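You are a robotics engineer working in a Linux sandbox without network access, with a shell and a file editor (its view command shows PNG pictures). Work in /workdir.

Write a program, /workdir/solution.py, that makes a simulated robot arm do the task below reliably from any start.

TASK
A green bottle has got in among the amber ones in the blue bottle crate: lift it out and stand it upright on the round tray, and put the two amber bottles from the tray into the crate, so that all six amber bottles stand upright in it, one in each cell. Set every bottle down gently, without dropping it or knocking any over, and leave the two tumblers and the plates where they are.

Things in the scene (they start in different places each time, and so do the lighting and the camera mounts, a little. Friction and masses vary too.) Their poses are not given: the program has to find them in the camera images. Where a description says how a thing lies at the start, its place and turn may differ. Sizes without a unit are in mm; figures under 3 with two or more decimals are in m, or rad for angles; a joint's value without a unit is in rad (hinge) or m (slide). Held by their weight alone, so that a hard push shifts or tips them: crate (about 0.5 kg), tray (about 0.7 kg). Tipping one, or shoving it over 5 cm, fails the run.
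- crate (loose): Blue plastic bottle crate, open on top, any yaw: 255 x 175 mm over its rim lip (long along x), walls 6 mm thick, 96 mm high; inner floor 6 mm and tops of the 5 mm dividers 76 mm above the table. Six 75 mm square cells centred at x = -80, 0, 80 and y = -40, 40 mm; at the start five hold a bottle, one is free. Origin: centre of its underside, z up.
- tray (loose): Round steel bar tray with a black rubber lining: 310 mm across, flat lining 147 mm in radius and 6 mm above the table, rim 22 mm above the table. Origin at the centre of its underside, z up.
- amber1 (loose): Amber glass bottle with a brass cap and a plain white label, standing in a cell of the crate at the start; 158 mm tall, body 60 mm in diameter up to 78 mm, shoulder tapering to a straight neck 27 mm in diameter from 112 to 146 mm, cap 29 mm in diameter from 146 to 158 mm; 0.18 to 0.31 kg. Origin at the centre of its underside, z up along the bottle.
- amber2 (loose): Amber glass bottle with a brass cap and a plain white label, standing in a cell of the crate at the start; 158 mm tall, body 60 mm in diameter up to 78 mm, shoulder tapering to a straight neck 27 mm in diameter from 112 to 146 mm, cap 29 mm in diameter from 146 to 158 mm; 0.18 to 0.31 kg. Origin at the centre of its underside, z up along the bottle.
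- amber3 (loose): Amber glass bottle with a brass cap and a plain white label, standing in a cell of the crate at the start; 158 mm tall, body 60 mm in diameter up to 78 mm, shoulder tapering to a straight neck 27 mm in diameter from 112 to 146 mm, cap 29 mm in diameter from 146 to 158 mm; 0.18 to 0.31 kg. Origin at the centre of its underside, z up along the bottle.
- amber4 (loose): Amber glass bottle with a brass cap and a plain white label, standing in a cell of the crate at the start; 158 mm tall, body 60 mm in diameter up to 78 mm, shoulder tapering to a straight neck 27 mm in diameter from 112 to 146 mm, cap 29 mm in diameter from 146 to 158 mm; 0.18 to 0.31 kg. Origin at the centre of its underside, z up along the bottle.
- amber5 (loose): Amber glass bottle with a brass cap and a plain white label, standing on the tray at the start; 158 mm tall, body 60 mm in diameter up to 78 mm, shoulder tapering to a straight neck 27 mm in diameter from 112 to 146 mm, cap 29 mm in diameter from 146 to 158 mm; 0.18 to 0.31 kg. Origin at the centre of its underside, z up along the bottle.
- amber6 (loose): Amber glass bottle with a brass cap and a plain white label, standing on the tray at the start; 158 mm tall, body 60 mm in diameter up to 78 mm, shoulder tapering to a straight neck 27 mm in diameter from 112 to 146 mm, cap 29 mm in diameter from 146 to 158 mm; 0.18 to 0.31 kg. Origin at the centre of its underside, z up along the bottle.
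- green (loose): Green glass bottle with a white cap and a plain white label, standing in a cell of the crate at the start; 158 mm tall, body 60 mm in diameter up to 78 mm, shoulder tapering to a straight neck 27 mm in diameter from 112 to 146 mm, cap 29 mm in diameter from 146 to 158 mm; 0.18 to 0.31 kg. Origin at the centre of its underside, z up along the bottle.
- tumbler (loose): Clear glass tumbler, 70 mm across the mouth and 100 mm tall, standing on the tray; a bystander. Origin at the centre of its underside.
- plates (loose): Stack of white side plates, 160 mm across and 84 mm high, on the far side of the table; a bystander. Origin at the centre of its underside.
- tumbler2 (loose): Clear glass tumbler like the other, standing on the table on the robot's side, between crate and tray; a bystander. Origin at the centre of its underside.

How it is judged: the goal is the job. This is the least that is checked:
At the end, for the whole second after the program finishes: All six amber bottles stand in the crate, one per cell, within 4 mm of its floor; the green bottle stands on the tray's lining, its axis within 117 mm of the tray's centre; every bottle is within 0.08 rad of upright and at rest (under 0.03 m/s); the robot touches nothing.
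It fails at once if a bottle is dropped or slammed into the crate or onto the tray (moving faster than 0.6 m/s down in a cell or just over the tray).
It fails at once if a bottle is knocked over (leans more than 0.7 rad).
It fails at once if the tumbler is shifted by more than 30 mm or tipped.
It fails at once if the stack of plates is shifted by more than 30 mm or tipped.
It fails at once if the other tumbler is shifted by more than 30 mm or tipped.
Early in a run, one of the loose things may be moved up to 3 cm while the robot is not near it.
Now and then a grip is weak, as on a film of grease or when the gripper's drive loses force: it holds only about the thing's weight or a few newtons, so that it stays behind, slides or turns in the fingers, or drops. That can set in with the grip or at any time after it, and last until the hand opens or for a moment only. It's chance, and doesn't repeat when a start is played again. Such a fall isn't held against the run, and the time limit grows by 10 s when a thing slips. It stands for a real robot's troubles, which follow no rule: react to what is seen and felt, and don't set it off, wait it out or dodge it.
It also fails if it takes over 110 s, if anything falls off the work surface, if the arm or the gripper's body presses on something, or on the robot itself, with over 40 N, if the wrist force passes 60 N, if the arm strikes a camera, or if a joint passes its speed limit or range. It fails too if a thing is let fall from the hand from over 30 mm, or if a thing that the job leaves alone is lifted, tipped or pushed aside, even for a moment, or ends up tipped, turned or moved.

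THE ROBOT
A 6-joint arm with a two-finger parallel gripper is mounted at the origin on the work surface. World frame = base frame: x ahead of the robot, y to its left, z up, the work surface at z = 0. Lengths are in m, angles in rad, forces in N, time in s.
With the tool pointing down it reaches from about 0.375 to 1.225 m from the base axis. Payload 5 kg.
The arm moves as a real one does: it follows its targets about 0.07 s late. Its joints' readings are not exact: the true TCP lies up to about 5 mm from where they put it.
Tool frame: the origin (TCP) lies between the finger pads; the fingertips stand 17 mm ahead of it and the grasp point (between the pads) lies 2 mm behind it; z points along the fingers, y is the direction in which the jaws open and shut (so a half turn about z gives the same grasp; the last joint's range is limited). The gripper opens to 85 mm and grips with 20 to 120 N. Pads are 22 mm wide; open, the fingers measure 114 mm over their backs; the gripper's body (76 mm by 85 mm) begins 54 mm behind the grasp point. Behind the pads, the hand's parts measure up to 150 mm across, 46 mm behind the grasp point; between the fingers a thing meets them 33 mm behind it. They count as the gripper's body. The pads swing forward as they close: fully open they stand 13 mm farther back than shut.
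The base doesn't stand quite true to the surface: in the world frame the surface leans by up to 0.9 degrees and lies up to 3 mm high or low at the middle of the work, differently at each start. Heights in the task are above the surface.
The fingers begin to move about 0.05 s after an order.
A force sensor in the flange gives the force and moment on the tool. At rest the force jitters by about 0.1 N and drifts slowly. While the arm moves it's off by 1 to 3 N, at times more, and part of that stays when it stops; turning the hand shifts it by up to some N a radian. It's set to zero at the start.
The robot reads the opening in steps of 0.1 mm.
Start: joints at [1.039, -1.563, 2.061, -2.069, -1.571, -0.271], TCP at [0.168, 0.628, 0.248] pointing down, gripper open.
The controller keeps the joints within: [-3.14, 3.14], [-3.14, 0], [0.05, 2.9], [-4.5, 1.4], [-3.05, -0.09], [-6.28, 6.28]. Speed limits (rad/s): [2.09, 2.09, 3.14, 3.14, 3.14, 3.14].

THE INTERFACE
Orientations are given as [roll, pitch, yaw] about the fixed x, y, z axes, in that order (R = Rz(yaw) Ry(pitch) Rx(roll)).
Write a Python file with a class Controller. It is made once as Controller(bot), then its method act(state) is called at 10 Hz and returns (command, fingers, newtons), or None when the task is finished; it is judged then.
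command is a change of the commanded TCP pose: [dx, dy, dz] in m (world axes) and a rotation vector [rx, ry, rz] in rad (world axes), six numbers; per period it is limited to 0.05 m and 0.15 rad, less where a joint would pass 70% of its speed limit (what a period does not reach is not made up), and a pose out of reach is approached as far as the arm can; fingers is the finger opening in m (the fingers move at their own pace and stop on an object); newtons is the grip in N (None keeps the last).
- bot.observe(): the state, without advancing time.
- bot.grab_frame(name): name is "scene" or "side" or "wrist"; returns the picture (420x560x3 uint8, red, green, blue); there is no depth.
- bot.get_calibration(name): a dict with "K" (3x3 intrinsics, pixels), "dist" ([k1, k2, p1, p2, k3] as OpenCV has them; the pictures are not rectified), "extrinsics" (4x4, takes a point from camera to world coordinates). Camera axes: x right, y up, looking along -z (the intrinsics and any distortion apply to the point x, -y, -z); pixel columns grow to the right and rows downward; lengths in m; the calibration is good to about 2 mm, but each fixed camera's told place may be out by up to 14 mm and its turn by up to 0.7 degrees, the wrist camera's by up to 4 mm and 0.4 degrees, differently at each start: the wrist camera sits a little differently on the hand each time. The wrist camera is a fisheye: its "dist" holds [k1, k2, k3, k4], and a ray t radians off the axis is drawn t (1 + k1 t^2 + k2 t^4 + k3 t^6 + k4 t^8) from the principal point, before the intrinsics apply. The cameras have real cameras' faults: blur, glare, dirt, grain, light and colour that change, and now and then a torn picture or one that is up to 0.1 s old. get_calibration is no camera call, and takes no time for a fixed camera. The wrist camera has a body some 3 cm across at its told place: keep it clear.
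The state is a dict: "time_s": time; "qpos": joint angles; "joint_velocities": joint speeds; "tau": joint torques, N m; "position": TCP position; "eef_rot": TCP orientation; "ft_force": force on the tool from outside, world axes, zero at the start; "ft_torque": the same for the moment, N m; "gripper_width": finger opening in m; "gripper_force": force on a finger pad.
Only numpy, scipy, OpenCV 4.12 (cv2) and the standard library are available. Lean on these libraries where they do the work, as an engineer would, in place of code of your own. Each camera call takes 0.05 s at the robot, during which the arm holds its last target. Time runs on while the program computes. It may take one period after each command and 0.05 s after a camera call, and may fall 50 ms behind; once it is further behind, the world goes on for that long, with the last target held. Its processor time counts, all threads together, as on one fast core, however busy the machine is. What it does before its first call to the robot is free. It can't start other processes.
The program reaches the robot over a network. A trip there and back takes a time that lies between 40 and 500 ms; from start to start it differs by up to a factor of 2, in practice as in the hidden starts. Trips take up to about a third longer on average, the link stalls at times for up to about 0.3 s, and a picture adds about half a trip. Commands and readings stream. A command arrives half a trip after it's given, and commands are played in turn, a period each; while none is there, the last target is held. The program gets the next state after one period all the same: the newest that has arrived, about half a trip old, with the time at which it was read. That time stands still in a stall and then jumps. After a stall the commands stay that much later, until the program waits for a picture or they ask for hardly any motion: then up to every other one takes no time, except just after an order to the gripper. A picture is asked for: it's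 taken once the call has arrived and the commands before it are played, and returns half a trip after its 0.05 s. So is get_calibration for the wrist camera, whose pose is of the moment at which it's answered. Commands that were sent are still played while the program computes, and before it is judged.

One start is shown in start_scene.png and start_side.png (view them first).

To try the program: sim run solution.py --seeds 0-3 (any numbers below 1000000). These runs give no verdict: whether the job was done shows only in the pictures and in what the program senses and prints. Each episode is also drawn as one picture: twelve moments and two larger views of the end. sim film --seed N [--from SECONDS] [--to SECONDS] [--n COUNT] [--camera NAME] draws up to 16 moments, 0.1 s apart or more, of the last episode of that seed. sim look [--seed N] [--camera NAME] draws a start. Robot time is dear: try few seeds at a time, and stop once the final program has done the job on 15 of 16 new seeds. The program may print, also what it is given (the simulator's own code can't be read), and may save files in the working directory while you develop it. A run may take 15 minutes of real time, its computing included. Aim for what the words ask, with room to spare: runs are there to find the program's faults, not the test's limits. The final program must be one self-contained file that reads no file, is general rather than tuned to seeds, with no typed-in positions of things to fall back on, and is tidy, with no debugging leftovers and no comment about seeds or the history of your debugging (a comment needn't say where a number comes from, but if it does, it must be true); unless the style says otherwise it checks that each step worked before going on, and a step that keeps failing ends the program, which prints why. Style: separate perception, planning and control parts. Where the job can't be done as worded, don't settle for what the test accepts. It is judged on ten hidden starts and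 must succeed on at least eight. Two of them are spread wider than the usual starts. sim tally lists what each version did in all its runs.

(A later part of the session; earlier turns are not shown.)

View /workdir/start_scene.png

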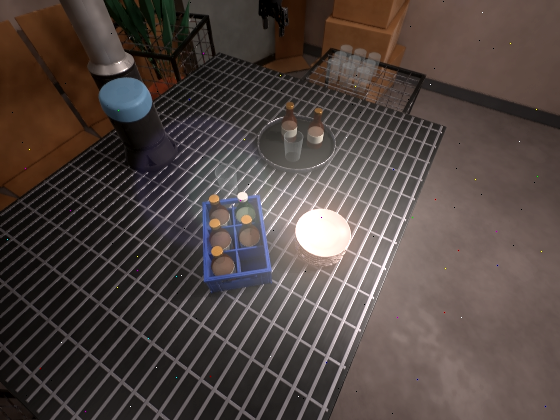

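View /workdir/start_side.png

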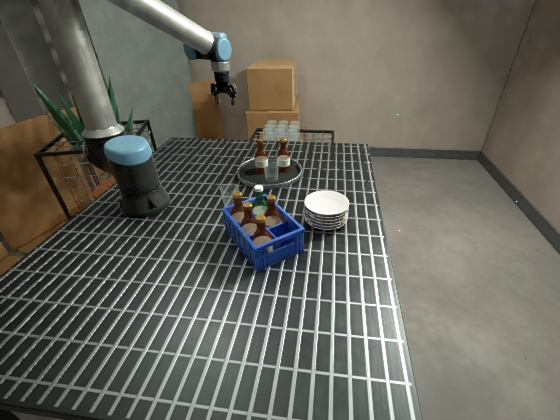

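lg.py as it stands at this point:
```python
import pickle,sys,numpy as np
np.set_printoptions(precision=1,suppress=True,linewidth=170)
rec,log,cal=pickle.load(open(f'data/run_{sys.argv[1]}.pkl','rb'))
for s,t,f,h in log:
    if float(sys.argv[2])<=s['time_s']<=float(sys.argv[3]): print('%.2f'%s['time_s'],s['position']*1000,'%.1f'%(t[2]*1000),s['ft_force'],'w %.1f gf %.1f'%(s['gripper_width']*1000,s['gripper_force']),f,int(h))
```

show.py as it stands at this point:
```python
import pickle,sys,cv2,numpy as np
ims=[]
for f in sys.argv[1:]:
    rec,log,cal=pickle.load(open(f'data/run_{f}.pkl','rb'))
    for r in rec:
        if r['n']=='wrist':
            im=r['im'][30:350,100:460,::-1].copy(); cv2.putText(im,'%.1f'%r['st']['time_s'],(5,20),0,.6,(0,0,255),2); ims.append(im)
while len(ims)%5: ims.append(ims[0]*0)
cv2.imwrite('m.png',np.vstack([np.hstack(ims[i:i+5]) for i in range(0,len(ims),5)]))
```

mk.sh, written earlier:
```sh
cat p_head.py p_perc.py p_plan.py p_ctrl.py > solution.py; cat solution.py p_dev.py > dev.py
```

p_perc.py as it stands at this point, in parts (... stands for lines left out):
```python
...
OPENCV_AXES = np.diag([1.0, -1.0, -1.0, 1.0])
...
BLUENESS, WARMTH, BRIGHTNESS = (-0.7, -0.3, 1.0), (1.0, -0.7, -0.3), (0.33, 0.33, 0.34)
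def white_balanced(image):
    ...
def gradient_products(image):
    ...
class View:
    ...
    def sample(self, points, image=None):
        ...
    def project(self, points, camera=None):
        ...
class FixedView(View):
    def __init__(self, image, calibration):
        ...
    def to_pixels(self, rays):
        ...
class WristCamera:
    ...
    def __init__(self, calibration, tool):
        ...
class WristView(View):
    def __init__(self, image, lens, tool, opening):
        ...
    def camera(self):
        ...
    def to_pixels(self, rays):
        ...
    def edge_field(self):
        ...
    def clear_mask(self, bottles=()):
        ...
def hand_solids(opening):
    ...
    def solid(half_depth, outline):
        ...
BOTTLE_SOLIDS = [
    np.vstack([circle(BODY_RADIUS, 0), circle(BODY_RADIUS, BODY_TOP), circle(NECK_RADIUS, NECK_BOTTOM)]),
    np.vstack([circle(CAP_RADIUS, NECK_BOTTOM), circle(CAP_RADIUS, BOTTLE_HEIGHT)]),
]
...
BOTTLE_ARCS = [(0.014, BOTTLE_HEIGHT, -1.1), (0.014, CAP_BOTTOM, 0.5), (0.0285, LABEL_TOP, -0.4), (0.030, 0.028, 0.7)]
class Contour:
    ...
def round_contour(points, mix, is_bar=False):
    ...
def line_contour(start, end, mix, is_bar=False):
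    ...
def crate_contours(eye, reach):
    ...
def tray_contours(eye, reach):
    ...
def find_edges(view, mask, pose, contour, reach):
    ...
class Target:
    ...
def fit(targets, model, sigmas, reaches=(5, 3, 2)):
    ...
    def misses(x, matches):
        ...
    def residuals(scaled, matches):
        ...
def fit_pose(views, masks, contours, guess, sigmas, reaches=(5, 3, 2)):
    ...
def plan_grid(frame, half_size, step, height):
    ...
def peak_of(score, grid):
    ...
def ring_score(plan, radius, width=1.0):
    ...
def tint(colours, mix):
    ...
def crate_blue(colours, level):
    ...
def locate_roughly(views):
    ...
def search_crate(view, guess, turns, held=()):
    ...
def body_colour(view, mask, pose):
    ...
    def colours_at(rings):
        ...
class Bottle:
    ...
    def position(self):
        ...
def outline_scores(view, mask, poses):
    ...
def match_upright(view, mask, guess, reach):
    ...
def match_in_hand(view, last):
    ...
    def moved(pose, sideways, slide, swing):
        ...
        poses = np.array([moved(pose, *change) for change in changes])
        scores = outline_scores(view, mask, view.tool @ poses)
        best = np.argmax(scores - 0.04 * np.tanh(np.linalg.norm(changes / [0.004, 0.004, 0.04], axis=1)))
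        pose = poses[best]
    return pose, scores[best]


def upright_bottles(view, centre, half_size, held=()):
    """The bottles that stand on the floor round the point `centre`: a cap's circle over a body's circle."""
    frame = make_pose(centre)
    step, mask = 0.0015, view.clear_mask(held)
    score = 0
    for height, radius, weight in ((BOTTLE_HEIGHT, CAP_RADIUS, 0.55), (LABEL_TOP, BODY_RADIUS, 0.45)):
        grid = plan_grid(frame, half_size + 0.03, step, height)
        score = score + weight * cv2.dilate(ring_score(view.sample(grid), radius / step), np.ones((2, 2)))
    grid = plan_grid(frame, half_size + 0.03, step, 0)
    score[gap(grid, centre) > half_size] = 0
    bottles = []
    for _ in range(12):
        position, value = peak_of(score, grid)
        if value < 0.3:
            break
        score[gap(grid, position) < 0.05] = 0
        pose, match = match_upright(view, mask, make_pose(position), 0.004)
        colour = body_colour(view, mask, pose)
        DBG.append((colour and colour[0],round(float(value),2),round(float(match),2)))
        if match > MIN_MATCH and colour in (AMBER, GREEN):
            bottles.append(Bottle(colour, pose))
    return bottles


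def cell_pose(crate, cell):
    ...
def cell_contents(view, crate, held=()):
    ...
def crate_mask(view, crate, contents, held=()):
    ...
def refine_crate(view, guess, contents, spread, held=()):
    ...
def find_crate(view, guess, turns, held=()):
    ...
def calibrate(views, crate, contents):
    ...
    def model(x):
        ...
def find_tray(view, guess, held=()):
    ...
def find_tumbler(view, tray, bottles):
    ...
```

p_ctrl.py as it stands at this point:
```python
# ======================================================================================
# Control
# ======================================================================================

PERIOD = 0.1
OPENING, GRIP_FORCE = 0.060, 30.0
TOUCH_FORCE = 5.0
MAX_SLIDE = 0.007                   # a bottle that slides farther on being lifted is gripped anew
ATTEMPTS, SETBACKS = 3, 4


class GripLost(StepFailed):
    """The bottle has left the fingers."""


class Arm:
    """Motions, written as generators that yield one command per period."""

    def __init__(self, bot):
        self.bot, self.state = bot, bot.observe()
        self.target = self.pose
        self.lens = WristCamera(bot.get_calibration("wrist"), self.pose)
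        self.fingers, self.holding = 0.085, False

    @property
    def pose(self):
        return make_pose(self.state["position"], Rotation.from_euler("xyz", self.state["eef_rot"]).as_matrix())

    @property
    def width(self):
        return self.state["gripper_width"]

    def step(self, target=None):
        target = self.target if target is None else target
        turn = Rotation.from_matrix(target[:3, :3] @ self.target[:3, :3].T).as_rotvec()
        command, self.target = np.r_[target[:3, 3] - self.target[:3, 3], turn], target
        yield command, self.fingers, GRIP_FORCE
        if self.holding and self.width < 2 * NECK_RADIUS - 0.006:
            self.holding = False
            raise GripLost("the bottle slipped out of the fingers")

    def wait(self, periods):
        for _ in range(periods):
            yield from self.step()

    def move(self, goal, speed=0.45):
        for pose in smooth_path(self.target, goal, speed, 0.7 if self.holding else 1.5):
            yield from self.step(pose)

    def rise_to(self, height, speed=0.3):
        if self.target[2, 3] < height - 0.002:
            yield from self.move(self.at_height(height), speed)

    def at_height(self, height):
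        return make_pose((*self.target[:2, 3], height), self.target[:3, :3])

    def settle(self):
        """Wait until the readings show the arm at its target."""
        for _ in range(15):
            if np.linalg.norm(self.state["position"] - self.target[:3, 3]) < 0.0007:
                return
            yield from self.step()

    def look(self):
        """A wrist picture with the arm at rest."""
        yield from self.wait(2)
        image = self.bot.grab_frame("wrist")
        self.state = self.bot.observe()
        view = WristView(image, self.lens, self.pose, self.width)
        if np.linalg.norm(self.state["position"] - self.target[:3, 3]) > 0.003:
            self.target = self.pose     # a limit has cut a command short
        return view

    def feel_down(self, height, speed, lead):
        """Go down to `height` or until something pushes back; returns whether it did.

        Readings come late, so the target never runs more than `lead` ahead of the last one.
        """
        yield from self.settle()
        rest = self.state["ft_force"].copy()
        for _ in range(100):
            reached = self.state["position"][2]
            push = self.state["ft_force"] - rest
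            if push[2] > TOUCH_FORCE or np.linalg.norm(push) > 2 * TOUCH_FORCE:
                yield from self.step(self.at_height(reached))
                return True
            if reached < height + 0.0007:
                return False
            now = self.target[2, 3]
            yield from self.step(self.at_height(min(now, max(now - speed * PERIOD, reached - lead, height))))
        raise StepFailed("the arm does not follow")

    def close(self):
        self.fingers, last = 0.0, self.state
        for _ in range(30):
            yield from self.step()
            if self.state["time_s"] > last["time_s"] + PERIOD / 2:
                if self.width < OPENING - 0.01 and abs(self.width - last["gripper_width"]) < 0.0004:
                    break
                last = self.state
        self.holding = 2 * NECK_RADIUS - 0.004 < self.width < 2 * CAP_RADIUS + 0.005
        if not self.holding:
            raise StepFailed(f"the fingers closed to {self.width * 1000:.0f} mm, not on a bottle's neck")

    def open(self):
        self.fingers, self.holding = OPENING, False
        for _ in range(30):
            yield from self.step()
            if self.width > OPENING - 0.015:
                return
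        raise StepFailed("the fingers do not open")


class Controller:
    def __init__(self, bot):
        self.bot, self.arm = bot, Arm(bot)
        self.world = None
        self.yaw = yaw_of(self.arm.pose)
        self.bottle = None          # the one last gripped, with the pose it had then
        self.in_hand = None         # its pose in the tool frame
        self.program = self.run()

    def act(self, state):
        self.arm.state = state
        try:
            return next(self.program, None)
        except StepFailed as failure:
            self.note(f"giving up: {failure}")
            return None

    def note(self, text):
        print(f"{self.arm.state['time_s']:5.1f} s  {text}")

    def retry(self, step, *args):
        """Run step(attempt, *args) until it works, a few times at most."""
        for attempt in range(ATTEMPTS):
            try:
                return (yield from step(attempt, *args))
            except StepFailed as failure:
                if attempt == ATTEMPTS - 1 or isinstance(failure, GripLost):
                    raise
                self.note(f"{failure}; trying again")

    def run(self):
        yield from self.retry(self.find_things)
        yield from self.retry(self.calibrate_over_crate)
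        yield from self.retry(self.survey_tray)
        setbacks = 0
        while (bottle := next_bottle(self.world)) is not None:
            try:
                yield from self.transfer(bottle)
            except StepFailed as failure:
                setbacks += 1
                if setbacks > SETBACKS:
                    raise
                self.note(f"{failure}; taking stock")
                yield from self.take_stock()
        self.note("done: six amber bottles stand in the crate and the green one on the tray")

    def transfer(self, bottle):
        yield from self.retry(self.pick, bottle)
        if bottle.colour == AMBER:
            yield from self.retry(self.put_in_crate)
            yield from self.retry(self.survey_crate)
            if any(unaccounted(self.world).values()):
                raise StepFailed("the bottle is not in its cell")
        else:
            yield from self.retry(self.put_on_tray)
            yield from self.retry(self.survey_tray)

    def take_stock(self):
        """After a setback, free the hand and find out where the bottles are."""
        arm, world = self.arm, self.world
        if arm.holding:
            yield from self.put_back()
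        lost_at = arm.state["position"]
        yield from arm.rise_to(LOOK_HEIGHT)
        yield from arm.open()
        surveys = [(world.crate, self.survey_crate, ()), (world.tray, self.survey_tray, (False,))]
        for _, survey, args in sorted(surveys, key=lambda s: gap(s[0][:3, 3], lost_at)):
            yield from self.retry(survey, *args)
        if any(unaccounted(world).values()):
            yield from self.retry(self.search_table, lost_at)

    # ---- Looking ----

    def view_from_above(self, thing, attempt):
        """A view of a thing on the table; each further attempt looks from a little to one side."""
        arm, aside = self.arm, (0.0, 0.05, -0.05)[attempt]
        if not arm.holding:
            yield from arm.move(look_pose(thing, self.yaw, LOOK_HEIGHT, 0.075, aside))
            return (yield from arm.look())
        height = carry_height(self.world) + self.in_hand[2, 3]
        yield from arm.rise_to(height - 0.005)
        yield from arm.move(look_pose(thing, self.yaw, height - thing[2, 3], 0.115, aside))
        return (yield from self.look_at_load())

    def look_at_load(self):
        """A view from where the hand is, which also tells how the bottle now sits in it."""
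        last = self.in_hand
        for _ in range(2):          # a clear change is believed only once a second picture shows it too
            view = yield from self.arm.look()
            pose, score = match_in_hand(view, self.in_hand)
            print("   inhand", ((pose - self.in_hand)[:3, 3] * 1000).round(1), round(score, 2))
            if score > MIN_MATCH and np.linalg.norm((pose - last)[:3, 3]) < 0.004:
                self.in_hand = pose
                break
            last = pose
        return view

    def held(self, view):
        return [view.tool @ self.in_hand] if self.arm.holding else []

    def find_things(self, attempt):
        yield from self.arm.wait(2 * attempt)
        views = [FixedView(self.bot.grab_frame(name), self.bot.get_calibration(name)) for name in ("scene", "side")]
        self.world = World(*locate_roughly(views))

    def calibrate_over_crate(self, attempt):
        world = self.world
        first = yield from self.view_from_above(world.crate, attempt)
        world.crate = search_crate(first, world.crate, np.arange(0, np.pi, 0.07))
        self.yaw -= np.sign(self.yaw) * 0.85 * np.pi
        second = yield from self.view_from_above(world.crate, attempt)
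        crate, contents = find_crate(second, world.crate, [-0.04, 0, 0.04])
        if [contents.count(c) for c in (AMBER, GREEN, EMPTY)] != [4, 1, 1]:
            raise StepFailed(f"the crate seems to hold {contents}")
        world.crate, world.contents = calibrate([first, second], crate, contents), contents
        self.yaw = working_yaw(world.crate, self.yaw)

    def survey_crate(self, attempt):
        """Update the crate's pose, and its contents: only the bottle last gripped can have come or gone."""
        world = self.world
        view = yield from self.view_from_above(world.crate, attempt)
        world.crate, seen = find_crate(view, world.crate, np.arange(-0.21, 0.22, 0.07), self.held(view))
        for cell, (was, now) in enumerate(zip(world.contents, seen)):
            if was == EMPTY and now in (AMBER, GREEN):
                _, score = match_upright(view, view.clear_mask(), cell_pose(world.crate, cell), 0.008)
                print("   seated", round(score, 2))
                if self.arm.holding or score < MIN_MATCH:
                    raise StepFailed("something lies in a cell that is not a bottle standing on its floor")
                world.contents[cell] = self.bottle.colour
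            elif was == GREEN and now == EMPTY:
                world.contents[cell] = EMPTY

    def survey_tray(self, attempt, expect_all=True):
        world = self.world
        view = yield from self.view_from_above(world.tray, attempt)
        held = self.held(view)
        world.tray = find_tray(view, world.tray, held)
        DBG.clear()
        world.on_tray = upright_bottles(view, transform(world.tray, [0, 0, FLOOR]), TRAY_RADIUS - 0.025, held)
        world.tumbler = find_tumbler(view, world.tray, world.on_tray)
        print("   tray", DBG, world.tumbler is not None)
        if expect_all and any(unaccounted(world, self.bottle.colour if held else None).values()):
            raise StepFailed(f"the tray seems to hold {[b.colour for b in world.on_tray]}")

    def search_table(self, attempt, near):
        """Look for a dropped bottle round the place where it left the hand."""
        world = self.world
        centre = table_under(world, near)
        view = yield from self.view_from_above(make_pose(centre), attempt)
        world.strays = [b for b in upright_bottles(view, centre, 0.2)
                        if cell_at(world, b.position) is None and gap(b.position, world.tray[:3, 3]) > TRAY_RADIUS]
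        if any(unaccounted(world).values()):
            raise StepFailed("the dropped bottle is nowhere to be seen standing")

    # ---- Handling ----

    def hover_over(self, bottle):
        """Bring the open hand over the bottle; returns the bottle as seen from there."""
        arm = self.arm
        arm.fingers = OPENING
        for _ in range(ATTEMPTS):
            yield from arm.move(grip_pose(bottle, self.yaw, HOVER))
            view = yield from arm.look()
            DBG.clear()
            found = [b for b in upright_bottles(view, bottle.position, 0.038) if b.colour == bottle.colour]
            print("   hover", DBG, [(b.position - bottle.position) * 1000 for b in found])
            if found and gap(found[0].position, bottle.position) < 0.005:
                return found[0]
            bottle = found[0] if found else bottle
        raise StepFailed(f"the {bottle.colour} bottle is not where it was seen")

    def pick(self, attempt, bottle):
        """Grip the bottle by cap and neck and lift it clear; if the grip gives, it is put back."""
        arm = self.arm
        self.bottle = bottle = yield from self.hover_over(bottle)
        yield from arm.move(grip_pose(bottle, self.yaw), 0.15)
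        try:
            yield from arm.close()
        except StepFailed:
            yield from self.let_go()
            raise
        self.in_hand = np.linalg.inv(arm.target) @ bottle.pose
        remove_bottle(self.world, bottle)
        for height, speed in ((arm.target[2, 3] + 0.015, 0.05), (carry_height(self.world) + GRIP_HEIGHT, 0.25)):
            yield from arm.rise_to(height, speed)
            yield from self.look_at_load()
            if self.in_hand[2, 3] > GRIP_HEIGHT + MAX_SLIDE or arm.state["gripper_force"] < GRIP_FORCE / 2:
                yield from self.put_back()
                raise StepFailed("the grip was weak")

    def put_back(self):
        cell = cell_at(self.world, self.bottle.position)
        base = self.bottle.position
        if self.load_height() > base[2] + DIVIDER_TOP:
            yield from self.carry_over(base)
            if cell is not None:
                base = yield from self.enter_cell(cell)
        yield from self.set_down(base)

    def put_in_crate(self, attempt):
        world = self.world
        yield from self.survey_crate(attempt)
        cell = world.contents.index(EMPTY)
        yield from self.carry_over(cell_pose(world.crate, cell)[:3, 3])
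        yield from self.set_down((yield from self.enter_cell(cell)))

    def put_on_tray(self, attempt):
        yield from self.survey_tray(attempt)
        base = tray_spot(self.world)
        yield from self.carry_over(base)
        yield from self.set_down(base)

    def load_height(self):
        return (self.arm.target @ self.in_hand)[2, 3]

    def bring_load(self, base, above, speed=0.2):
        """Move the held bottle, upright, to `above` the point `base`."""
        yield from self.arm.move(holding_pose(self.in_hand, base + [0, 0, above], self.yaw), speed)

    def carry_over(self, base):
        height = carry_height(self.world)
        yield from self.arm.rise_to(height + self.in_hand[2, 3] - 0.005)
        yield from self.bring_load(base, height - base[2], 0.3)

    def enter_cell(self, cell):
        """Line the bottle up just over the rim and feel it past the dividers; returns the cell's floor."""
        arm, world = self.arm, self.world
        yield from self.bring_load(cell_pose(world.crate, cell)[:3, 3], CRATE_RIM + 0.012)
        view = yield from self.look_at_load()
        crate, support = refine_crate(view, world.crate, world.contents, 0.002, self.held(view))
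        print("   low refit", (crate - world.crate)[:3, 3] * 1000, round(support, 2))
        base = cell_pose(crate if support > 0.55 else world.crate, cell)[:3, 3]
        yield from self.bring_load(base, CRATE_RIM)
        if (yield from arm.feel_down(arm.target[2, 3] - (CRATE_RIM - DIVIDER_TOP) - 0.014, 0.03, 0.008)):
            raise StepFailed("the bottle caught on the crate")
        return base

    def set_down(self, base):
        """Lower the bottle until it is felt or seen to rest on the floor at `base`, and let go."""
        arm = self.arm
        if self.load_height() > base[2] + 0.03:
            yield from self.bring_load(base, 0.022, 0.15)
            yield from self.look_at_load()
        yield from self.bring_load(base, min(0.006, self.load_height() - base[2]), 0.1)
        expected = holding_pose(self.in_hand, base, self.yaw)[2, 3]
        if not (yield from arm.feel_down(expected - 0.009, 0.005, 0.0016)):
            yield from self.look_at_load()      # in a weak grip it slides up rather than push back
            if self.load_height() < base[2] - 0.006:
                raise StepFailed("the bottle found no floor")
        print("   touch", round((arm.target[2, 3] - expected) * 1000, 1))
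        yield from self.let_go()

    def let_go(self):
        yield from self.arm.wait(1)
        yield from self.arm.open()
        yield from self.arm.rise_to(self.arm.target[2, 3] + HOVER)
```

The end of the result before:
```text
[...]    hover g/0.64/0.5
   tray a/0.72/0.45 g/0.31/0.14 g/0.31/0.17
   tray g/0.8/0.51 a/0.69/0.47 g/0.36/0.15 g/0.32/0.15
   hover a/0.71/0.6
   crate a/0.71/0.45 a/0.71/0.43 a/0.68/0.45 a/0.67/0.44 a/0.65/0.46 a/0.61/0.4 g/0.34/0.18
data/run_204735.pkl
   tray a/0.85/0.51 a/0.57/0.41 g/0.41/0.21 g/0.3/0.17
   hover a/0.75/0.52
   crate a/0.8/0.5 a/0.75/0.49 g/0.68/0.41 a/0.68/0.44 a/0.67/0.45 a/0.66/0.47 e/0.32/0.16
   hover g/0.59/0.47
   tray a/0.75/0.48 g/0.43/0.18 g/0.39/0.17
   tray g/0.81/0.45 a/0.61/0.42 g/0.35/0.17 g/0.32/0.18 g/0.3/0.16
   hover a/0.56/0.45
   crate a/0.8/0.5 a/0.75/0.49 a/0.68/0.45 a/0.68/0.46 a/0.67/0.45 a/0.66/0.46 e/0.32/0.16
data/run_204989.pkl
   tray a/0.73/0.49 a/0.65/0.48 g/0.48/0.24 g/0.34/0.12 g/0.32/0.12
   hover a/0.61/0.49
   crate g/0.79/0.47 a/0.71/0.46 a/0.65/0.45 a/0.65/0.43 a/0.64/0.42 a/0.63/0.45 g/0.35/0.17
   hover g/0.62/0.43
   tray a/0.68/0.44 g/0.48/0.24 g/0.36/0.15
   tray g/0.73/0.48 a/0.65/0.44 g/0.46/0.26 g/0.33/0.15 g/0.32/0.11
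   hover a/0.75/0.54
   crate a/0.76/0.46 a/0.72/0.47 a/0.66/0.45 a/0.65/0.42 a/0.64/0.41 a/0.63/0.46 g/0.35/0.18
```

```bash
cd /workdir; python3 - <<'E'
s=open('p_perc.py').read()
s=s.replace('''half_size, held=()):
    """The bottles that stand on the floor round the point `centre`: a cap's circle over a body's circle."""''','''half_size, held=(), least_score=0.8):
    """The bottles that stand on the floor round the point `centre`, clearest first.

    A bottle shows as a cap's circle right over a body's circle.
    """''')
s=s.replace("if match > MIN_MATCH and colour","if value + match > least_score and colour")
open('p_perc.py','w').write(s)
s=open('p_ctrl.py').read()
s=s.replace("upright_bottles(view, bottle.position, 0.038) if","upright_bottles(view, bottle.position, 0.038, least_score=0.5) if")
s=s.replace('''        for cell, (was, now) in enumerate(zip(world.contents, seen)):''','''        if self.arm.holding:
            return
        for cell, (was, now) in enumerate(zip(world.contents, seen)):''').replace("if self.arm.holding or score < MIN_MATCH","if score < MIN_MATCH")
a=s.index("        setbacks = 0");b=s.index('        self.note("done')
s=s[:a]+'''        for setbacks in range(SETBACKS + 1):
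            try:
                if setbacks:
                    yield from self.take_stock()
                while (bottle := next_bottle(self.world)) is not None:
                    yield from self.transfer(bottle)
                break
            except StepFailed as failure:
                if setbacks == SETBACKS:
                    raise
                self.note(f"{failure}; taking stock")
'''+s[b:]
s=s.replace("ATTEMPTS, SETBACKS = 3, 4","ATTEMPTS, SETBACKS = 3, 3").replace("expected - 0.009","expected - 0.010")
open('p_ctrl.py','w').write(s)
E
sh mk.sh; sim run dev.py --seeds 0,8,9,10
```

```text
seed 0: stopped at 110.01 s: out of time (110.01 s, 1.97 s of it while the program computed)
  peaks (forces smoothed over 0.04 s; joint_speed as a share of its limit): {'wrist_N': 36.4, 'joint_speed': 0.5}
  printed:
       tray [('a', 0.64, 0.37), ('a', 0.63, 0.32), ('a', 0.47, 0.22), ('g', 0.31, 0.14)] True
       hover [('a', 0.72, 0.46)] [array([-1.25,  1.5 ,  0.  ])]
       inhand [ 1.2  0.5 -1. ] 0.46
       inhand [0. 0. 0.] 0.39
       inhand [0. 0. 0.] 0.37
       inhand [0. 0. 0.] 0.38
       low refit [-0.5548  0.8998 -0.9819] 0.87
       inhand [0. 0. 0.] 0.39
       touch 0.7
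       seated 0.35
       hover [('g', 0.44, 0.26)] [array([ 3.  , -4.25,  0.  ])]
       hover [('g', 0.43, 0.25)] [array([ 0.25, -0.25,  0.  ])]
       inhand [ 1.8  0.  -6. ] 0.29
       inhand [ 1.8  0.  -6. ] 0.28
       inhand [-0.6  0.5  0. ] 0.29
       inhand [-3.6  0.  -0.5] 0.33
       tray [('a', 0.61, 0.38), ('a', 0.43, 0.18)] True
       inhand [-0.6 -0.5  0.5] 0.4
     53.9 s  the arm does not follow; trying again
       inhand [0. 0. 0.] 0.31
       tray [('a', 0.63, 0.34), ('g', 0.51, 0.26), ('g', 0.32, 0.13), ('g', 0.31, 0.16)] True
       inhand [0. 0. 0.] 0.4
     72.7 s  the arm does not follow; trying again
       inhand [-0.6  0.5 -0.5] 0.36
       tray [('a', 0.6, 0.36), ('g', 0.4, 0.18)] True
       inhand [ 0.  -0.5  0.5] 0.4
     91.4 s  the arm does not follow; taking stock
       touch 1.6
    107.1 s  the tray is not in the picture; trying again
    108.1 s  the tray is not in the picture; trying again
    /workdir/data/run_209955.pkl
    109.2 s  the tray is not in the picture; taking stock
seed 8: ran (68.34 s, 2.14 s of it while the program computed)
  peaks (forces smoothed over 0.04 s; joint_speed as a share of its limit): {'wrist_N': 22.02, 'joint_speed': 0.51}
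  printed:
       tray [('a', 0.69, 0.46), ('a', 0.67, 0.5), ('a', 0.37, 0.17), ('g', 0.32, 0.09)] True
       hover [('a', 0.76, 0.54)] [array([ 0.25, -1.25,  0.  ])]
       inhand [ 0.6  1.  -2. ] 0.51
       inhand [ 0.  -0.5  0. ] 0.47
       inhand [ 1.8  0.  -0. ] 0.43
       inhand [ 0.6  0.5 -0. ] 0.43
       low refit [-0.0754 -1.4111  0.2446] 0.91
       inhand [ 5.4  0.  -0.2] 0.48
       inhand [ 0.6  0.  -0. ] 0.47
       touch 2.2
       seated 0.46
       hover [('g', 0.61, 0.41)] [array([ 0.75, -1.25,  0.  ])]
       inhand [ 1.2  0.5 -0.5] 0.46
       inhand [0. 0. 0.] 0.45
       inhand [0. 0. 0.] 0.46
       tray [('a', 0.82, 0.48), ('a', 0.44, 0.15)] True
       inhand [0. 0. 0.] 0.48
       touch -0.6
       tray [('a', 0.74, 0.5), ('g', 0.69, 0.44), ('a', 0.38, 0.17)] True
       hover [('a', 0.71, 0.54)] [array([-1.25, -0.25,  0.  ])]
       inhand [ 1.2  0.5 -0. ] 0.49
       inhand [0. 0. 0.] 0.5
       inhand [0. 0. 0.] 0.43
       inhand [0. 0. 0.] 0.47
       low refit [ 0.8148 -0.736  -0.0929] 0.76
       inhand [ 0.6  0.5 -0. ] 0.46
       touch 1.3
       seated 0.46
     66.9 s  done: six amber bottles stand in the crate and the green one on the tray
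    /workdir/data/run_209658.pkl
seed 9: ran (91.92 s, 2.78 s of it while the program computed)
  peaks (forces smoothed over 0.04 s; joint_speed as a share of its limit): {'wrist_N': 21.26, 'joint_speed': 0.47}
  printed:
       tray [('a', 0.85, 0.48), ('a', 0.59, 0.44), ('g', 0.44, 0.23), ('g', 0.33, 0.14), ('g', 0.31, 0.15)] True
       hover [('a', 0.66, 0.49)] [array([0.75, 1.5 , 0.  ])]
       inhand [ 0.  -0.5 14. ] 0.46
       inhand [ 0.  -0.5 14.5] 0.47
       inhand [  0.    0.  -10.5] 0.49
       inhand [  0.    0.  -10.5] 0.49
       touch -10.0
     23.1 s  the grip was weak; trying again
       hover [('a', 0.65, 0.49)] [array([0.75, 1.5 , 0.  ])]
       inhand [ 0.  -0.5 14.5] 0.47
       inhand [ 0.  -0.5 14.5] 0.47
       inhand [  0.    0.  -10.5] 0.49
       inhand [  0.    0.  -10.5] 0.48
       touch -10.0
     32.8 s  the grip was weak; trying again
       hover [('a', 0.66, 0.49)] [array([0.75, 1.5 , 0.  ])]
       inhand [ 0.6 -0.5 -0.5] 0.43
       inhand [0. 0. 0.] 0.4
       inhand [0. 0. 0.] 0.41
       inhand [0. 0. 0.] 0.39
       low refit [-0.4459  0.5227  0.8676] 0.95
       inhand [0. 0. 0.] 0.43
       touch 1.3
       seated 0.46
       hover [('g', 0.53, 0.42)] [array([1.  , 3.25, 0.  ])]
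       inhand [ 0.6 -0.5 -1.5] 0.41
       inhand [0. 0. 0.] 0.4
       inhand [0.  0.  0.5] 0.39
       tray [('a', 0.62, 0.44), ('g', 0.38, 0.21), ('g', 0.32, 0.16)] True
       inhand [0. 0. 0.] 0.37
       touch 0.2
       tray [('g', 0.9, 0.56), ('a', 0.62, 0.44), ('g', 0.41, 0.2)] True
       hover [('a', 0.6, 0.47)] [array([0.75, 1.5 , 0.  ])]
       inhand [ 0.6 -0.5 -0.5] 0.4
       inhand [0. 0. 0.] 0.4
       inhand [0. 0. 0.] 0.39
       inhand [0. 0. 0.] 0.38
       low refit [-0.6381  1.1275  1.7483] 0.99
       inhand [0. 0. 0.] 0.4
       touch 0.1
       seated 0.47
     90.4 s  done: six amber bottles stand in the crate and the green one on the tray
    /workdir/data/run_209957.pkl
seed 10: ran (66.19 s, 2.25 s of it while the program computed)
  peaks (forces smoothed over 0.04 s; joint_speed as a share of its limit): {'wrist_N': 22.58, 'joint_speed': 0.5}
  printed:
       tray [('a', 0.76, 0.52), ('a', 0.72, 0.46), ('a', 0.48, 0.25)] True
       hover [('a', 0.75, 0.58)] [array([0.75, 0.25, 0.  ])]
       inhand [0.  0.5 0. ] 0.53
       inhand [0.  0.  0.5] 0.5
       inhand [0. 0. 0.] 0.42
       inhand [ 0.   0.  -0.5] 0.5
       low refit [0.8092 1.1225 0.7486] 0.83
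       inhand [0. 0. 0.] 0.51
       touch -0.6
       seated 0.45
       hover [('g', 0.56, 0.44)] [array([0., 2., 0.])]
       inhand [ 0.   0.5 -1.5] 0.5
       inhand [-0.6  0.  -0. ] 0.47
       inhand [0. 0. 0.] 0.52
       tray [('a', 0.82, 0.48), ('g', 0.47, 0.22), ('a', 0.3, 0.13)] True
       inhand [ 0.   0.  -0.5] 0.56
       touch 0.5
       tray [('g', 0.78, 0.46), ('a', 0.69, 0.45), ('a', 0.48, 0.23), ('g', 0.3, 0.15)] True
       hover [('a', 0.63, 0.49)] [array([-0.5 ,  0.25,  0.  ])]
       inhand [0.  0.5 0. ] 0.5
       inhand [ 0.  0. -1.] 0.47
       inhand [0.  0.  0.5] 0.42
       inhand [0. 0. 0.] 0.47
       low refit [ 0.2277  1.0413 -0.1645] 0.65
       inhand [0. 0. 0.] 0.5
       touch 0.3
       seated 0.49
     64.7 s  done: six amber bottles stand in the crate and the green one on the tray
    /workdir/data/run_209636.pkl
seed 0 drawn, picture: /workdir/pics/film_19_0.png
seed 8 drawn, picture: /workdir/pics/film_19_8.png
seed 9 drawn, picture: /workdir/pics/film_19_9.png
seed 10 drawn, picture: /workdir/pics/film_19_10.png
4 run
```

```bash
cd /workdir; python3 lg.py 209955 28.5 45 | awk 'NR%2'; echo;  python3 lg.py 209955 104 107| awk 'NR%2'; echo; python3 lg.py 209658 21 28; python3 show.py 209955
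```

View /workdir/m.png

```text
28.71 [379.3 272.8 303.9] 311.8 [  6.3 -13.7   0.1] w 59.9 gf 0.0 0.06 0
29.36 [380.1 283.4 316.1] 280.8 [  5.3 -14.9   0.3] w 59.9 gf 0.0 0.06 0
29.55 [387.5 275.1 304.2] 237.0 [  4.3 -12.3   0.4] w 59.9 gf 0.0 0.06 0
29.77 [409.  248.3 267.3] 206.0 [  5.1 -13.    0.7] w 59.9 gf 0.0 0.06 0
29.97 [430.4 216.2 225.4] 201.6 [  7.1 -14.1  -1. ] w 59.9 gf 0.0 0.06 0
30.15 [440.2 198.9 203.9] 201.6 [  5.5 -14.6  -0.1] w 59.9 gf 0.0 0.06 0
30.73 [441.6 196.9 201.7] 201.6 [  6.  -14.2  -0. ] w 59.9 gf 0.0 0.06 0
30.94 [444.  193.5 201.7] 198.3 [  5.  -15.1   0.4] w 59.9 gf 0.0 0.06 0
31.44 [444.6 192.6 201.6] 176.6 [  5.8 -14.5  -0.1] w 59.9 gf 0.0 0.06 0
31.65 [444.9 192.6 192.7] 155.0 [  5.8 -14.5   0.9] w 59.9 gf 0.0 0.06 0
31.85 [444.9 192.5 168.9] 151.6 [  6.3 -13.6  -0.2] w 59.9 gf 0.0 0.0 0
32.04 [444.7 192.4 153.1] 151.6 [  6.  -13.7  -0.1] w 59.9 gf 0.0 0.0 0
32.25 [444.8 192.4 151.6] 151.6 [  5.9 -14.6  -0.1] w 35.5 gf 0.0 0.0 0
32.43 [444.9 192.4 151.7] 153.1 [  5.5 -14.5   0.8] w 27.8 gf 29.5 0.0 1
32.65 [444.9 192.4 151.7] 161.5 [  5.6 -14.6   0.7] w 27.8 gf 29.5 0.0 1
32.85 [444.7 192.4 155.2] 166.6 [  4.5 -14.4  -2.5] w 27.8 gf 29.6 0.0 1
33.05 [444.8 192.4 163.6] 166.6 [  5.7 -14.1  -1.6] w 27.8 gf 29.6 0.0 1
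33.66 [444.7 192.4 166.5] 166.6 [  6.  -14.3  -2.4] w 27.8 gf 29.6 0.0 1
34.25 [444.7 192.4 166.5] 178.8 [  6.1 -14.4  -2.1] w 27.8 gf 29.6 0.0 1
34.45 [444.7 192.4 168.9] 211.9 [  5.5 -14.9  -3.3] w 27.8 gf 29.6 0.0 1
34.64 [444.6 192.4 187.4] 257.1 [  5.9 -14.   -2.4] w 27.8 gf 29.7 0.0 1
34.84 [444.8 192.4 225.2] 302.4 [  5.3 -13.8  -3. ] w 27.8 gf 29.7 0.0 1
35.03 [445.  192.4 269.5] 335.5 [  6.5 -14.5  -3.3] w 27.8 gf 29.7 0.0 1
35.25 [445.  192.4 315.5] 347.6 [  4.9 -15.3  -0.5] w 27.8 gf 29.7 0.0 1
35.45 [445.  192.4 341.8] 347.6 [  5.1 -14.3  -1.1] w 27.8 gf 29.7 0.0 1
36.05 [444.8 192.4 347.5] 347.5 [  5.4 -15.   -2.3] w 27.8 gf 29.7 0.0 1
36.23 [445.7 190.8 347.4] 346.9 [  5.4 -12.9  -3. ] w 27.8 gf 29.7 0.0 1
36.45 [456.2 172.6 347.1] 346.1 [  4.8 -13.2  -2.3] w 27.8 gf 29.7 0.0 1
36.64 [473.5 137.7 346.5] 345.2 [  5.7 -13.8  -3. ] w 27.8 gf 29.7 0.0 1
36.85 [494.4  82.  345.6] 344.1 [  4.6 -13.6  -1.2] w 27.8 gf 29.7 0.0 1
37.04 [509.4  19.4 344.7] 343.1 [  6.6 -15.3  -2.3] w 27.8 gf 29.7 0.0 1
37.25 [516.6 -52.6 343.6] 342.3 [  6.3 -14.8  -1.7] w 27.8 gf 29.7 0.0 1
37.44 [ 514.8 -113.1  342.7] 341.8 [  6.1 -15.6  -2.8] w 27.8 gf 29.7 0.0 1
37.65 [ 507.9 -163.4  342. ] 341.6 [  4.5 -15.7  -0.9] w 27.8 gf 29.7 0.0 1
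37.85 [ 502.2 -190.2  341.5] 341.6 [  5.1 -16.1  -1.5] w 27.8 gf 29.7 0.0 1
38.50 [ 500.9 -195.5  341.5] 341.6 [  6.2 -14.1  -2.2] w 27.8 gf 29.7 0.0 1
38.70 [ 503.4 -196.5  341.4] 341.5 [  5.3 -13.7  -2.5] w 27.8 gf 29.7 0.0 1
38.90 [ 523.  -204.8  341.5] 341.4 [  4.6 -13.8  -1.6] w 27.8 gf 29.7 0.0 1
39.10 [ 558.5 -219.7  341.4] 341.2 [  4.5 -12.6  -1.7] w 27.8 gf 29.7 0.0 1
39.30 [ 598.6 -236.7  341.2] 341.2 [  5.3 -14.6  -2.2] w 27.8 gf 29.7 0.0 1
39.49 [ 629.5 -249.8  341. ] 339.9 [  6.  -14.3  -2. ] w 27.8 gf 29.7 0.0 1
39.70 [ 644.2 -256.2  340.9] 330.4 [  6.7 -14.6  -1.5] w 27.8 gf 29.7 0.0 1
39.89 [ 645.  -256.5  337.8] 312.4 [  5.7 -14.3  -1.1] w 27.8 gf 29.7 0.0 1
40.08 [ 645.  -256.5  326.7] 287.8 [  4.9 -14.9  -1.9] w 27.8 gf 29.7 0.0 1
40.29 [ 645.  -256.4  306. ] 259.4 [  5.3 -13.4  -1.5] w 27.8 gf 29.7 0.0 1
40.50 [ 645.  -256.5  279. ] 230.2 [  5.7 -15.   -1.2] w 27.8 gf 29.7 0.0 1
40.70 [ 645.  -256.5  250.1] 203.3 [  5.6 -15.6  -1.2] w 27.8 gf 29.7 0.0 1
40.90 [ 644.9 -256.4  221.3] 181.7 [  5.9 -14.8  -1.3] w 27.8 gf 29.7 0.0 1
41.09 [ 644.9 -256.4  196.9] 167.7 [  5.8 -15.2  -0.8] w 27.8 gf 29.7 0.0 1
41.30 [ 644.9 -256.4  176.5] 162.9 [  6.6 -14.8  -2.2] w 27.8 gf 29.7 0.0 1
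41.50 [ 644.8 -256.4  165.2] 162.9 [  5.2 -13.7  -2.6] w 27.8 gf 29.7 0.0 1
42.10 [ 644.9 -256.4  162.8] 155.2 [  5.7 -14.1  -1.9] w 27.8 gf 29.7 0.0 1
42.31 [ 644.9 -256.5  160.8] 147.4 [  5.9 -14.8  -0.7] w 27.8 gf 29.7 0.0 1
42.50 [ 644.8 -256.7  151.7] 147.4 [  5.6 -15.2  -1.6] w 27.8 gf 29.7 0.0 1
42.70 [ 645.9 -257.8  149. ] 147.4 [  7.4 -16.5  17.1] w 27.8 gf 30.7 0.0 1
42.91 [ 645.9 -257.8  149.1] 147.4 [  7.2 -16.   16.2] w 27.8 gf 30.7 0.0 1
43.11 [ 645.9 -257.8  149.1] 147.4 [  6.9 -15.9  16.2] w 27.8 gf 30.7 0.0 1
43.30 [ 645.9 -257.8  149.1] 147.4 [  7.2 -16.5  16.5] w 27.8 gf 30.7 0.0 1
43.50 [ 645.9 -257.8  149.1] 147.4 [  7.5 -16.3  16.2] w 27.8 gf 30.7 0.0 1
43.70 [ 645.9 -257.8  149.1] 147.4 [  7.  -16.   16.3] w 27.8 gf 30.7 0.0 1
43.88 [ 645.9 -257.8  149.1] 147.4 [  7.2 -16.4  16.3] w 27.8 gf 30.7 0.0 1
44.10 [ 645.8 -257.8  149.1] 147.4 [  7.3 -16.3  16.4] w 27.8 gf 30.7 0.0 1
44.31 [ 645.9 -257.8  149.1] 147.4 [  7.3 -16.   16.4] w 27.8 gf 30.7 0.0 1
44.51 [ 645.9 -257.8  149.1] 147.4 [  7.2 -16.3  16. ] w 27.8 gf 30.7 0.0 1
44.70 [ 645.9 -257.8  149.1] 147.4 [  6.8 -16.1  16.1] w 27.8 gf 30.7 0.0 1
44.91 [ 645.9 -257.8  149.1] 147.4 [  7.3 -16.3  16.4] w 27.8 gf 30.7 0.0 1

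104.07 [380.9 281.9 316.5] 316.6 [  5.8 -13.1  -1. ] w 59.9 gf 0.0 0.06 0
104.62 [379.3 283.7 316.6] 316.5 [  6.6 -14.   -1.3] w 59.9 gf 0.0 0.06 0
104.82 [385.1 278.5 316.5] 316.1 [  4.3 -12.1   0. ] w 59.9 gf 0.0 0.06 0
105.03 [405.6 258.6 316.4] 315.7 [  4.3 -13.6  -0.4] w 59.9 gf 0.0 0.06 0
105.22 [434.6 225.8 316. ] 315.1 [  5.7 -13.2  -0.8] w 59.9 gf 0.0 0.06 0
105.42 [469.8 176.1 315.5] 314.5 [  5.5 -13.3  -0. ] w 59.9 gf 0.0 0.06 0
105.62 [504.4 109.2 314.9] 313.9 [  6.  -12.6  -0.1] w 59.9 gf 0.0 0.06 0
105.83 [529.5  35.1 314.3] 313.3 [  6.8 -14.4   0.3] w 59.9 gf 0.0 0.06 0
106.03 [543.1 -41.5 313.7] 312.9 [  5.4 -14.8   0.1] w 59.9 gf 0.0 0.06 0
106.21 [ 545.9 -106.6  313.2] 312.5 [  4.8 -14.2   1.2] w 59.9 gf 0.0 0.06 0
106.42 [ 541.4 -168.4  312.8] 312.4 [  5.7 -15.4  -1.9] w 59.9 gf 0.0 0.06 0
106.62 [ 535.4 -204.9  312.5] 312.4 [  4.9 -15.    0.1] w 59.9 gf 0.0 0.06 0
106.82 [ 532.2 -220.1  312.3] 312.4 [  5.4 -14.5  -0.3] w 59.9 gf 0.0 0.06 0

21.02 [453.3 272.5 341.4] 314.0 [ 9.2 10.5 -2.7] w 27.8 gf 29.7 0.0 1
21.11 [451.3 271.9 340.6] 296.9 [ 9.4 10.8 -1.8] w 27.8 gf 29.7 0.0 1
21.21 [451.3 271.8 335.9] 279.8 [10.8 10.2 -1.3] w 27.8 gf 29.7 0.0 1
21.31 [451.3 271.9 325.2] 265.3 [ 9.3 11.2 -1.3] w 27.8 gf 29.7 0.0 1
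21.41 [451.3 271.9 310.3] 255.6 [10.2 11.1 -2.2] w 27.8 gf 29.7 0.0 1
21.51 [451.2 271.8 293.2] 252.2 [ 9.1  9.9 -3.3] w 27.8 gf 29.7 0.0 1
21.61 [451.1 271.8 276.7] 252.2 [ 8.9 10.6 -3.5] w 27.8 gf 29.7 0.0 1
21.70 [451.  271.8 264.1] 252.2 [ 8.8 10.7 -3.5] w 27.8 gf 29.7 0.0 1
21.82 [450.8 271.7 254.4] 249.3 [ 9.8 11.1 -3.1] w 27.8 gf 29.7 0.0 1
22.38 [451.1 271.8 252. ] 243.4 [ 9.4  9.8 -2.1] w 27.8 gf 29.7 0.0 1
22.48 [451.1 271.8 252. ] 240.5 [ 9.3 10.2 -2. ] w 27.8 gf 29.7 0.0 1
22.58 [451.2 271.6 250.9] 240.5 [10.  10.8 -1.9] w 27.8 gf 29.7 0.0 1
22.69 [451.3 271.  246.9] 240.5 [ 9.4 11.5 -1.7] w 27.8 gf 29.7 0.0 1
22.78 [451.2 270.3 242.4] 240.5 [ 9.4  9.9 -3.2] w 27.8 gf 29.7 0.0 1
22.88 [451.1 270.  240.2] 237.5 [ 9.5 10.6 -2.2] w 27.8 gf 29.7 0.0 1
22.98 [451.2 270.  240.2] 234.5 [ 9.8 11.  -1.8] w 27.8 gf 29.7 0.0 1
23.08 [451.3 270.  240.2] 232.2 [ 9.2 10.7 -1.4] w 27.8 gf 29.7 0.0 1
23.18 [451.4 270.  239.3] 231.3 [ 9.5 10.6 -1.3] w 27.8 gf 29.7 0.0 1
23.28 [451.3 270.  236.4] 228.4 [10.2 10.7 -2. ] w 27.8 gf 29.7 0.0 1
23.38 [451.2 270.  233.6] 225.6 [ 9.6 11.2 -2.8] w 27.8 gf 29.7 0.0 1
23.48 [451.2 270.  231.7] 223.7 [10.  10.4 -2.5] w 27.8 gf 29.7 0.0 1
23.59 [451.3 270.  230. ] 222.0 [ 9.6 10.7 -1.6] w 27.8 gf 29.7 0.0 1
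23.69 [451.3 270.  227.2] 219.2 [ 9.5 11.1 -2.8] w 27.8 gf 29.7 0.0 1
23.78 [451.2 270.  224.8] 216.8 [10.2 11.5 -2.2] w 27.8 gf 29.7 0.0 1
23.89 [451.2 270.  222.8] 214.8 [ 9.5 10.5 -2.1] w 27.8 gf 29.7 0.0 1
23.99 [451.3 270.  220.7] 212.7 [ 9.4  9.9 -2. ] w 27.8 gf 29.7 0.0 1
24.07 [451.3 270.  218.7] 210.7 [10.5 10.8 -2.7] w 27.8 gf 29.7 0.0 1
24.18 [451.2 270.  216.2] 208.2 [ 9.4 10.4 -2.1] w 27.8 gf 29.7 0.0 1
24.28 [451.3 270.  213.9] 206.5 [10.  11.5 -2.3] w 27.8 gf 29.7 0.0 1
24.38 [451.3 270.  211.9] 206.5 [ 9.  10.8 -2.9] w 27.8 gf 29.7 0.0 1
24.48 [451.3 270.  209.9] 206.5 [10.5 11.  -1.2] w 27.8 gf 29.7 0.0 1
24.59 [451.2 270.  207.3] 206.5 [ 9.8 10.5 -2.1] w 27.8 gf 29.7 0.0 1
24.67 [451.2 270.  206.3] 203.8 [10.3 10.6 -2.9] w 27.8 gf 29.7 0.0 1
24.78 [451.2 270.  206.2] 196.5 [ 9.8 10.6 -2.5] w 27.8 gf 29.7 0.0 1
24.88 [451.2 270.  206.2] 186.5 [10.  11.  -2.2] w 27.8 gf 29.7 0.0 1
24.99 [451.4 270.  205.3] 176.5 [10.7 11.6 -1.4] w 27.8 gf 29.7 0.0 1
25.07 [451.5 270.1 201.9] 169.2 [10.1 11.9 -2.1] w 27.8 gf 29.7 0.0 1
25.18 [451.4 270.1 193.4] 166.5 [10.2 10.3 -2.6] w 27.8 gf 29.7 0.0 1
25.28 [451.3 270.  183.4] 166.5 [10.3 11.1 -1.7] w 27.8 gf 29.7 0.0 1
25.38 [451.2 270.  174.2] 166.5 [10.6 10.4 -2.5] w 27.8 gf 29.7 0.0 1
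25.49 [451.1 270.  167.9] 166.5 [ 9.7 11.8 -3.1] w 27.8 gf 29.7 0.0 1
26.04 [451.2 270.  166.3] 166.5 [ 9.4 10.7 -2.2] w 27.8 gf 29.7 0.0 1
26.06 [451.3 270.  166.3] 164.1 [ 9.5 10.4 -2. ] w 27.8 gf 29.7 0.0 1
26.78 [451.2 270.  166.3] 158.5 [ 9.7 10.5 -2.2] w 27.8 gf 29.7 0.0 1
26.89 [451.2 270.  166.3] 152.8 [ 9.7 10.5 -2.3] w 27.8 gf 29.7 0.0 1
26.99 [451.3 270.  165.2] 150.5 [ 9.5 10.5 -2.1] w 27.8 gf 29.7 0.0 1
27.07 [451.4 270.1 162.7] 150.5 [ 9.3 10.2 -1.9] w 27.8 gf 29.7 0.0 1
27.19 [451.3 270.  156.5] 150.5 [10.1 11.3 -2.1] w 27.8 gf 29.7 0.0 1
27.28 [451.2 270.  152.3] 150.5 [10.1 11.2 -3.2] w 27.8 gf 29.7 0.0 1
27.38 [451.1 270.  150.3] 150.0 [ 9.9 10.8 -2.8] w 27.8 gf 29.7 0.0 1
27.48 [451.2 270.  150.2] 149.5 [10.  10.8 -2.4] w 27.8 gf 29.7 0.0 1
27.58 [451.2 270.  150.2] 149.0 [10.3 10.8 -2.1] w 27.8 gf 29.7 0.0 1
27.69 [451.3 270.  150.1] 148.5 [10.3 11.2 -2.1] w 27.8 gf 29.7 0.0 1
27.79 [451.3 270.  149.6] 148.0 [10.2 11.3 -2. ] w 27.8 gf 29.7 0.0 1
27.88 [451.2 270.  149.2] 147.6 [ 9.9 10.6 -1.9] w 27.8 gf 29.7 0.0 1
27.98 [451.2 270.  148.7] 147.1 [ 9.6 10.7 -1.6] w 27.8 gf 29.7 0.0 1
```

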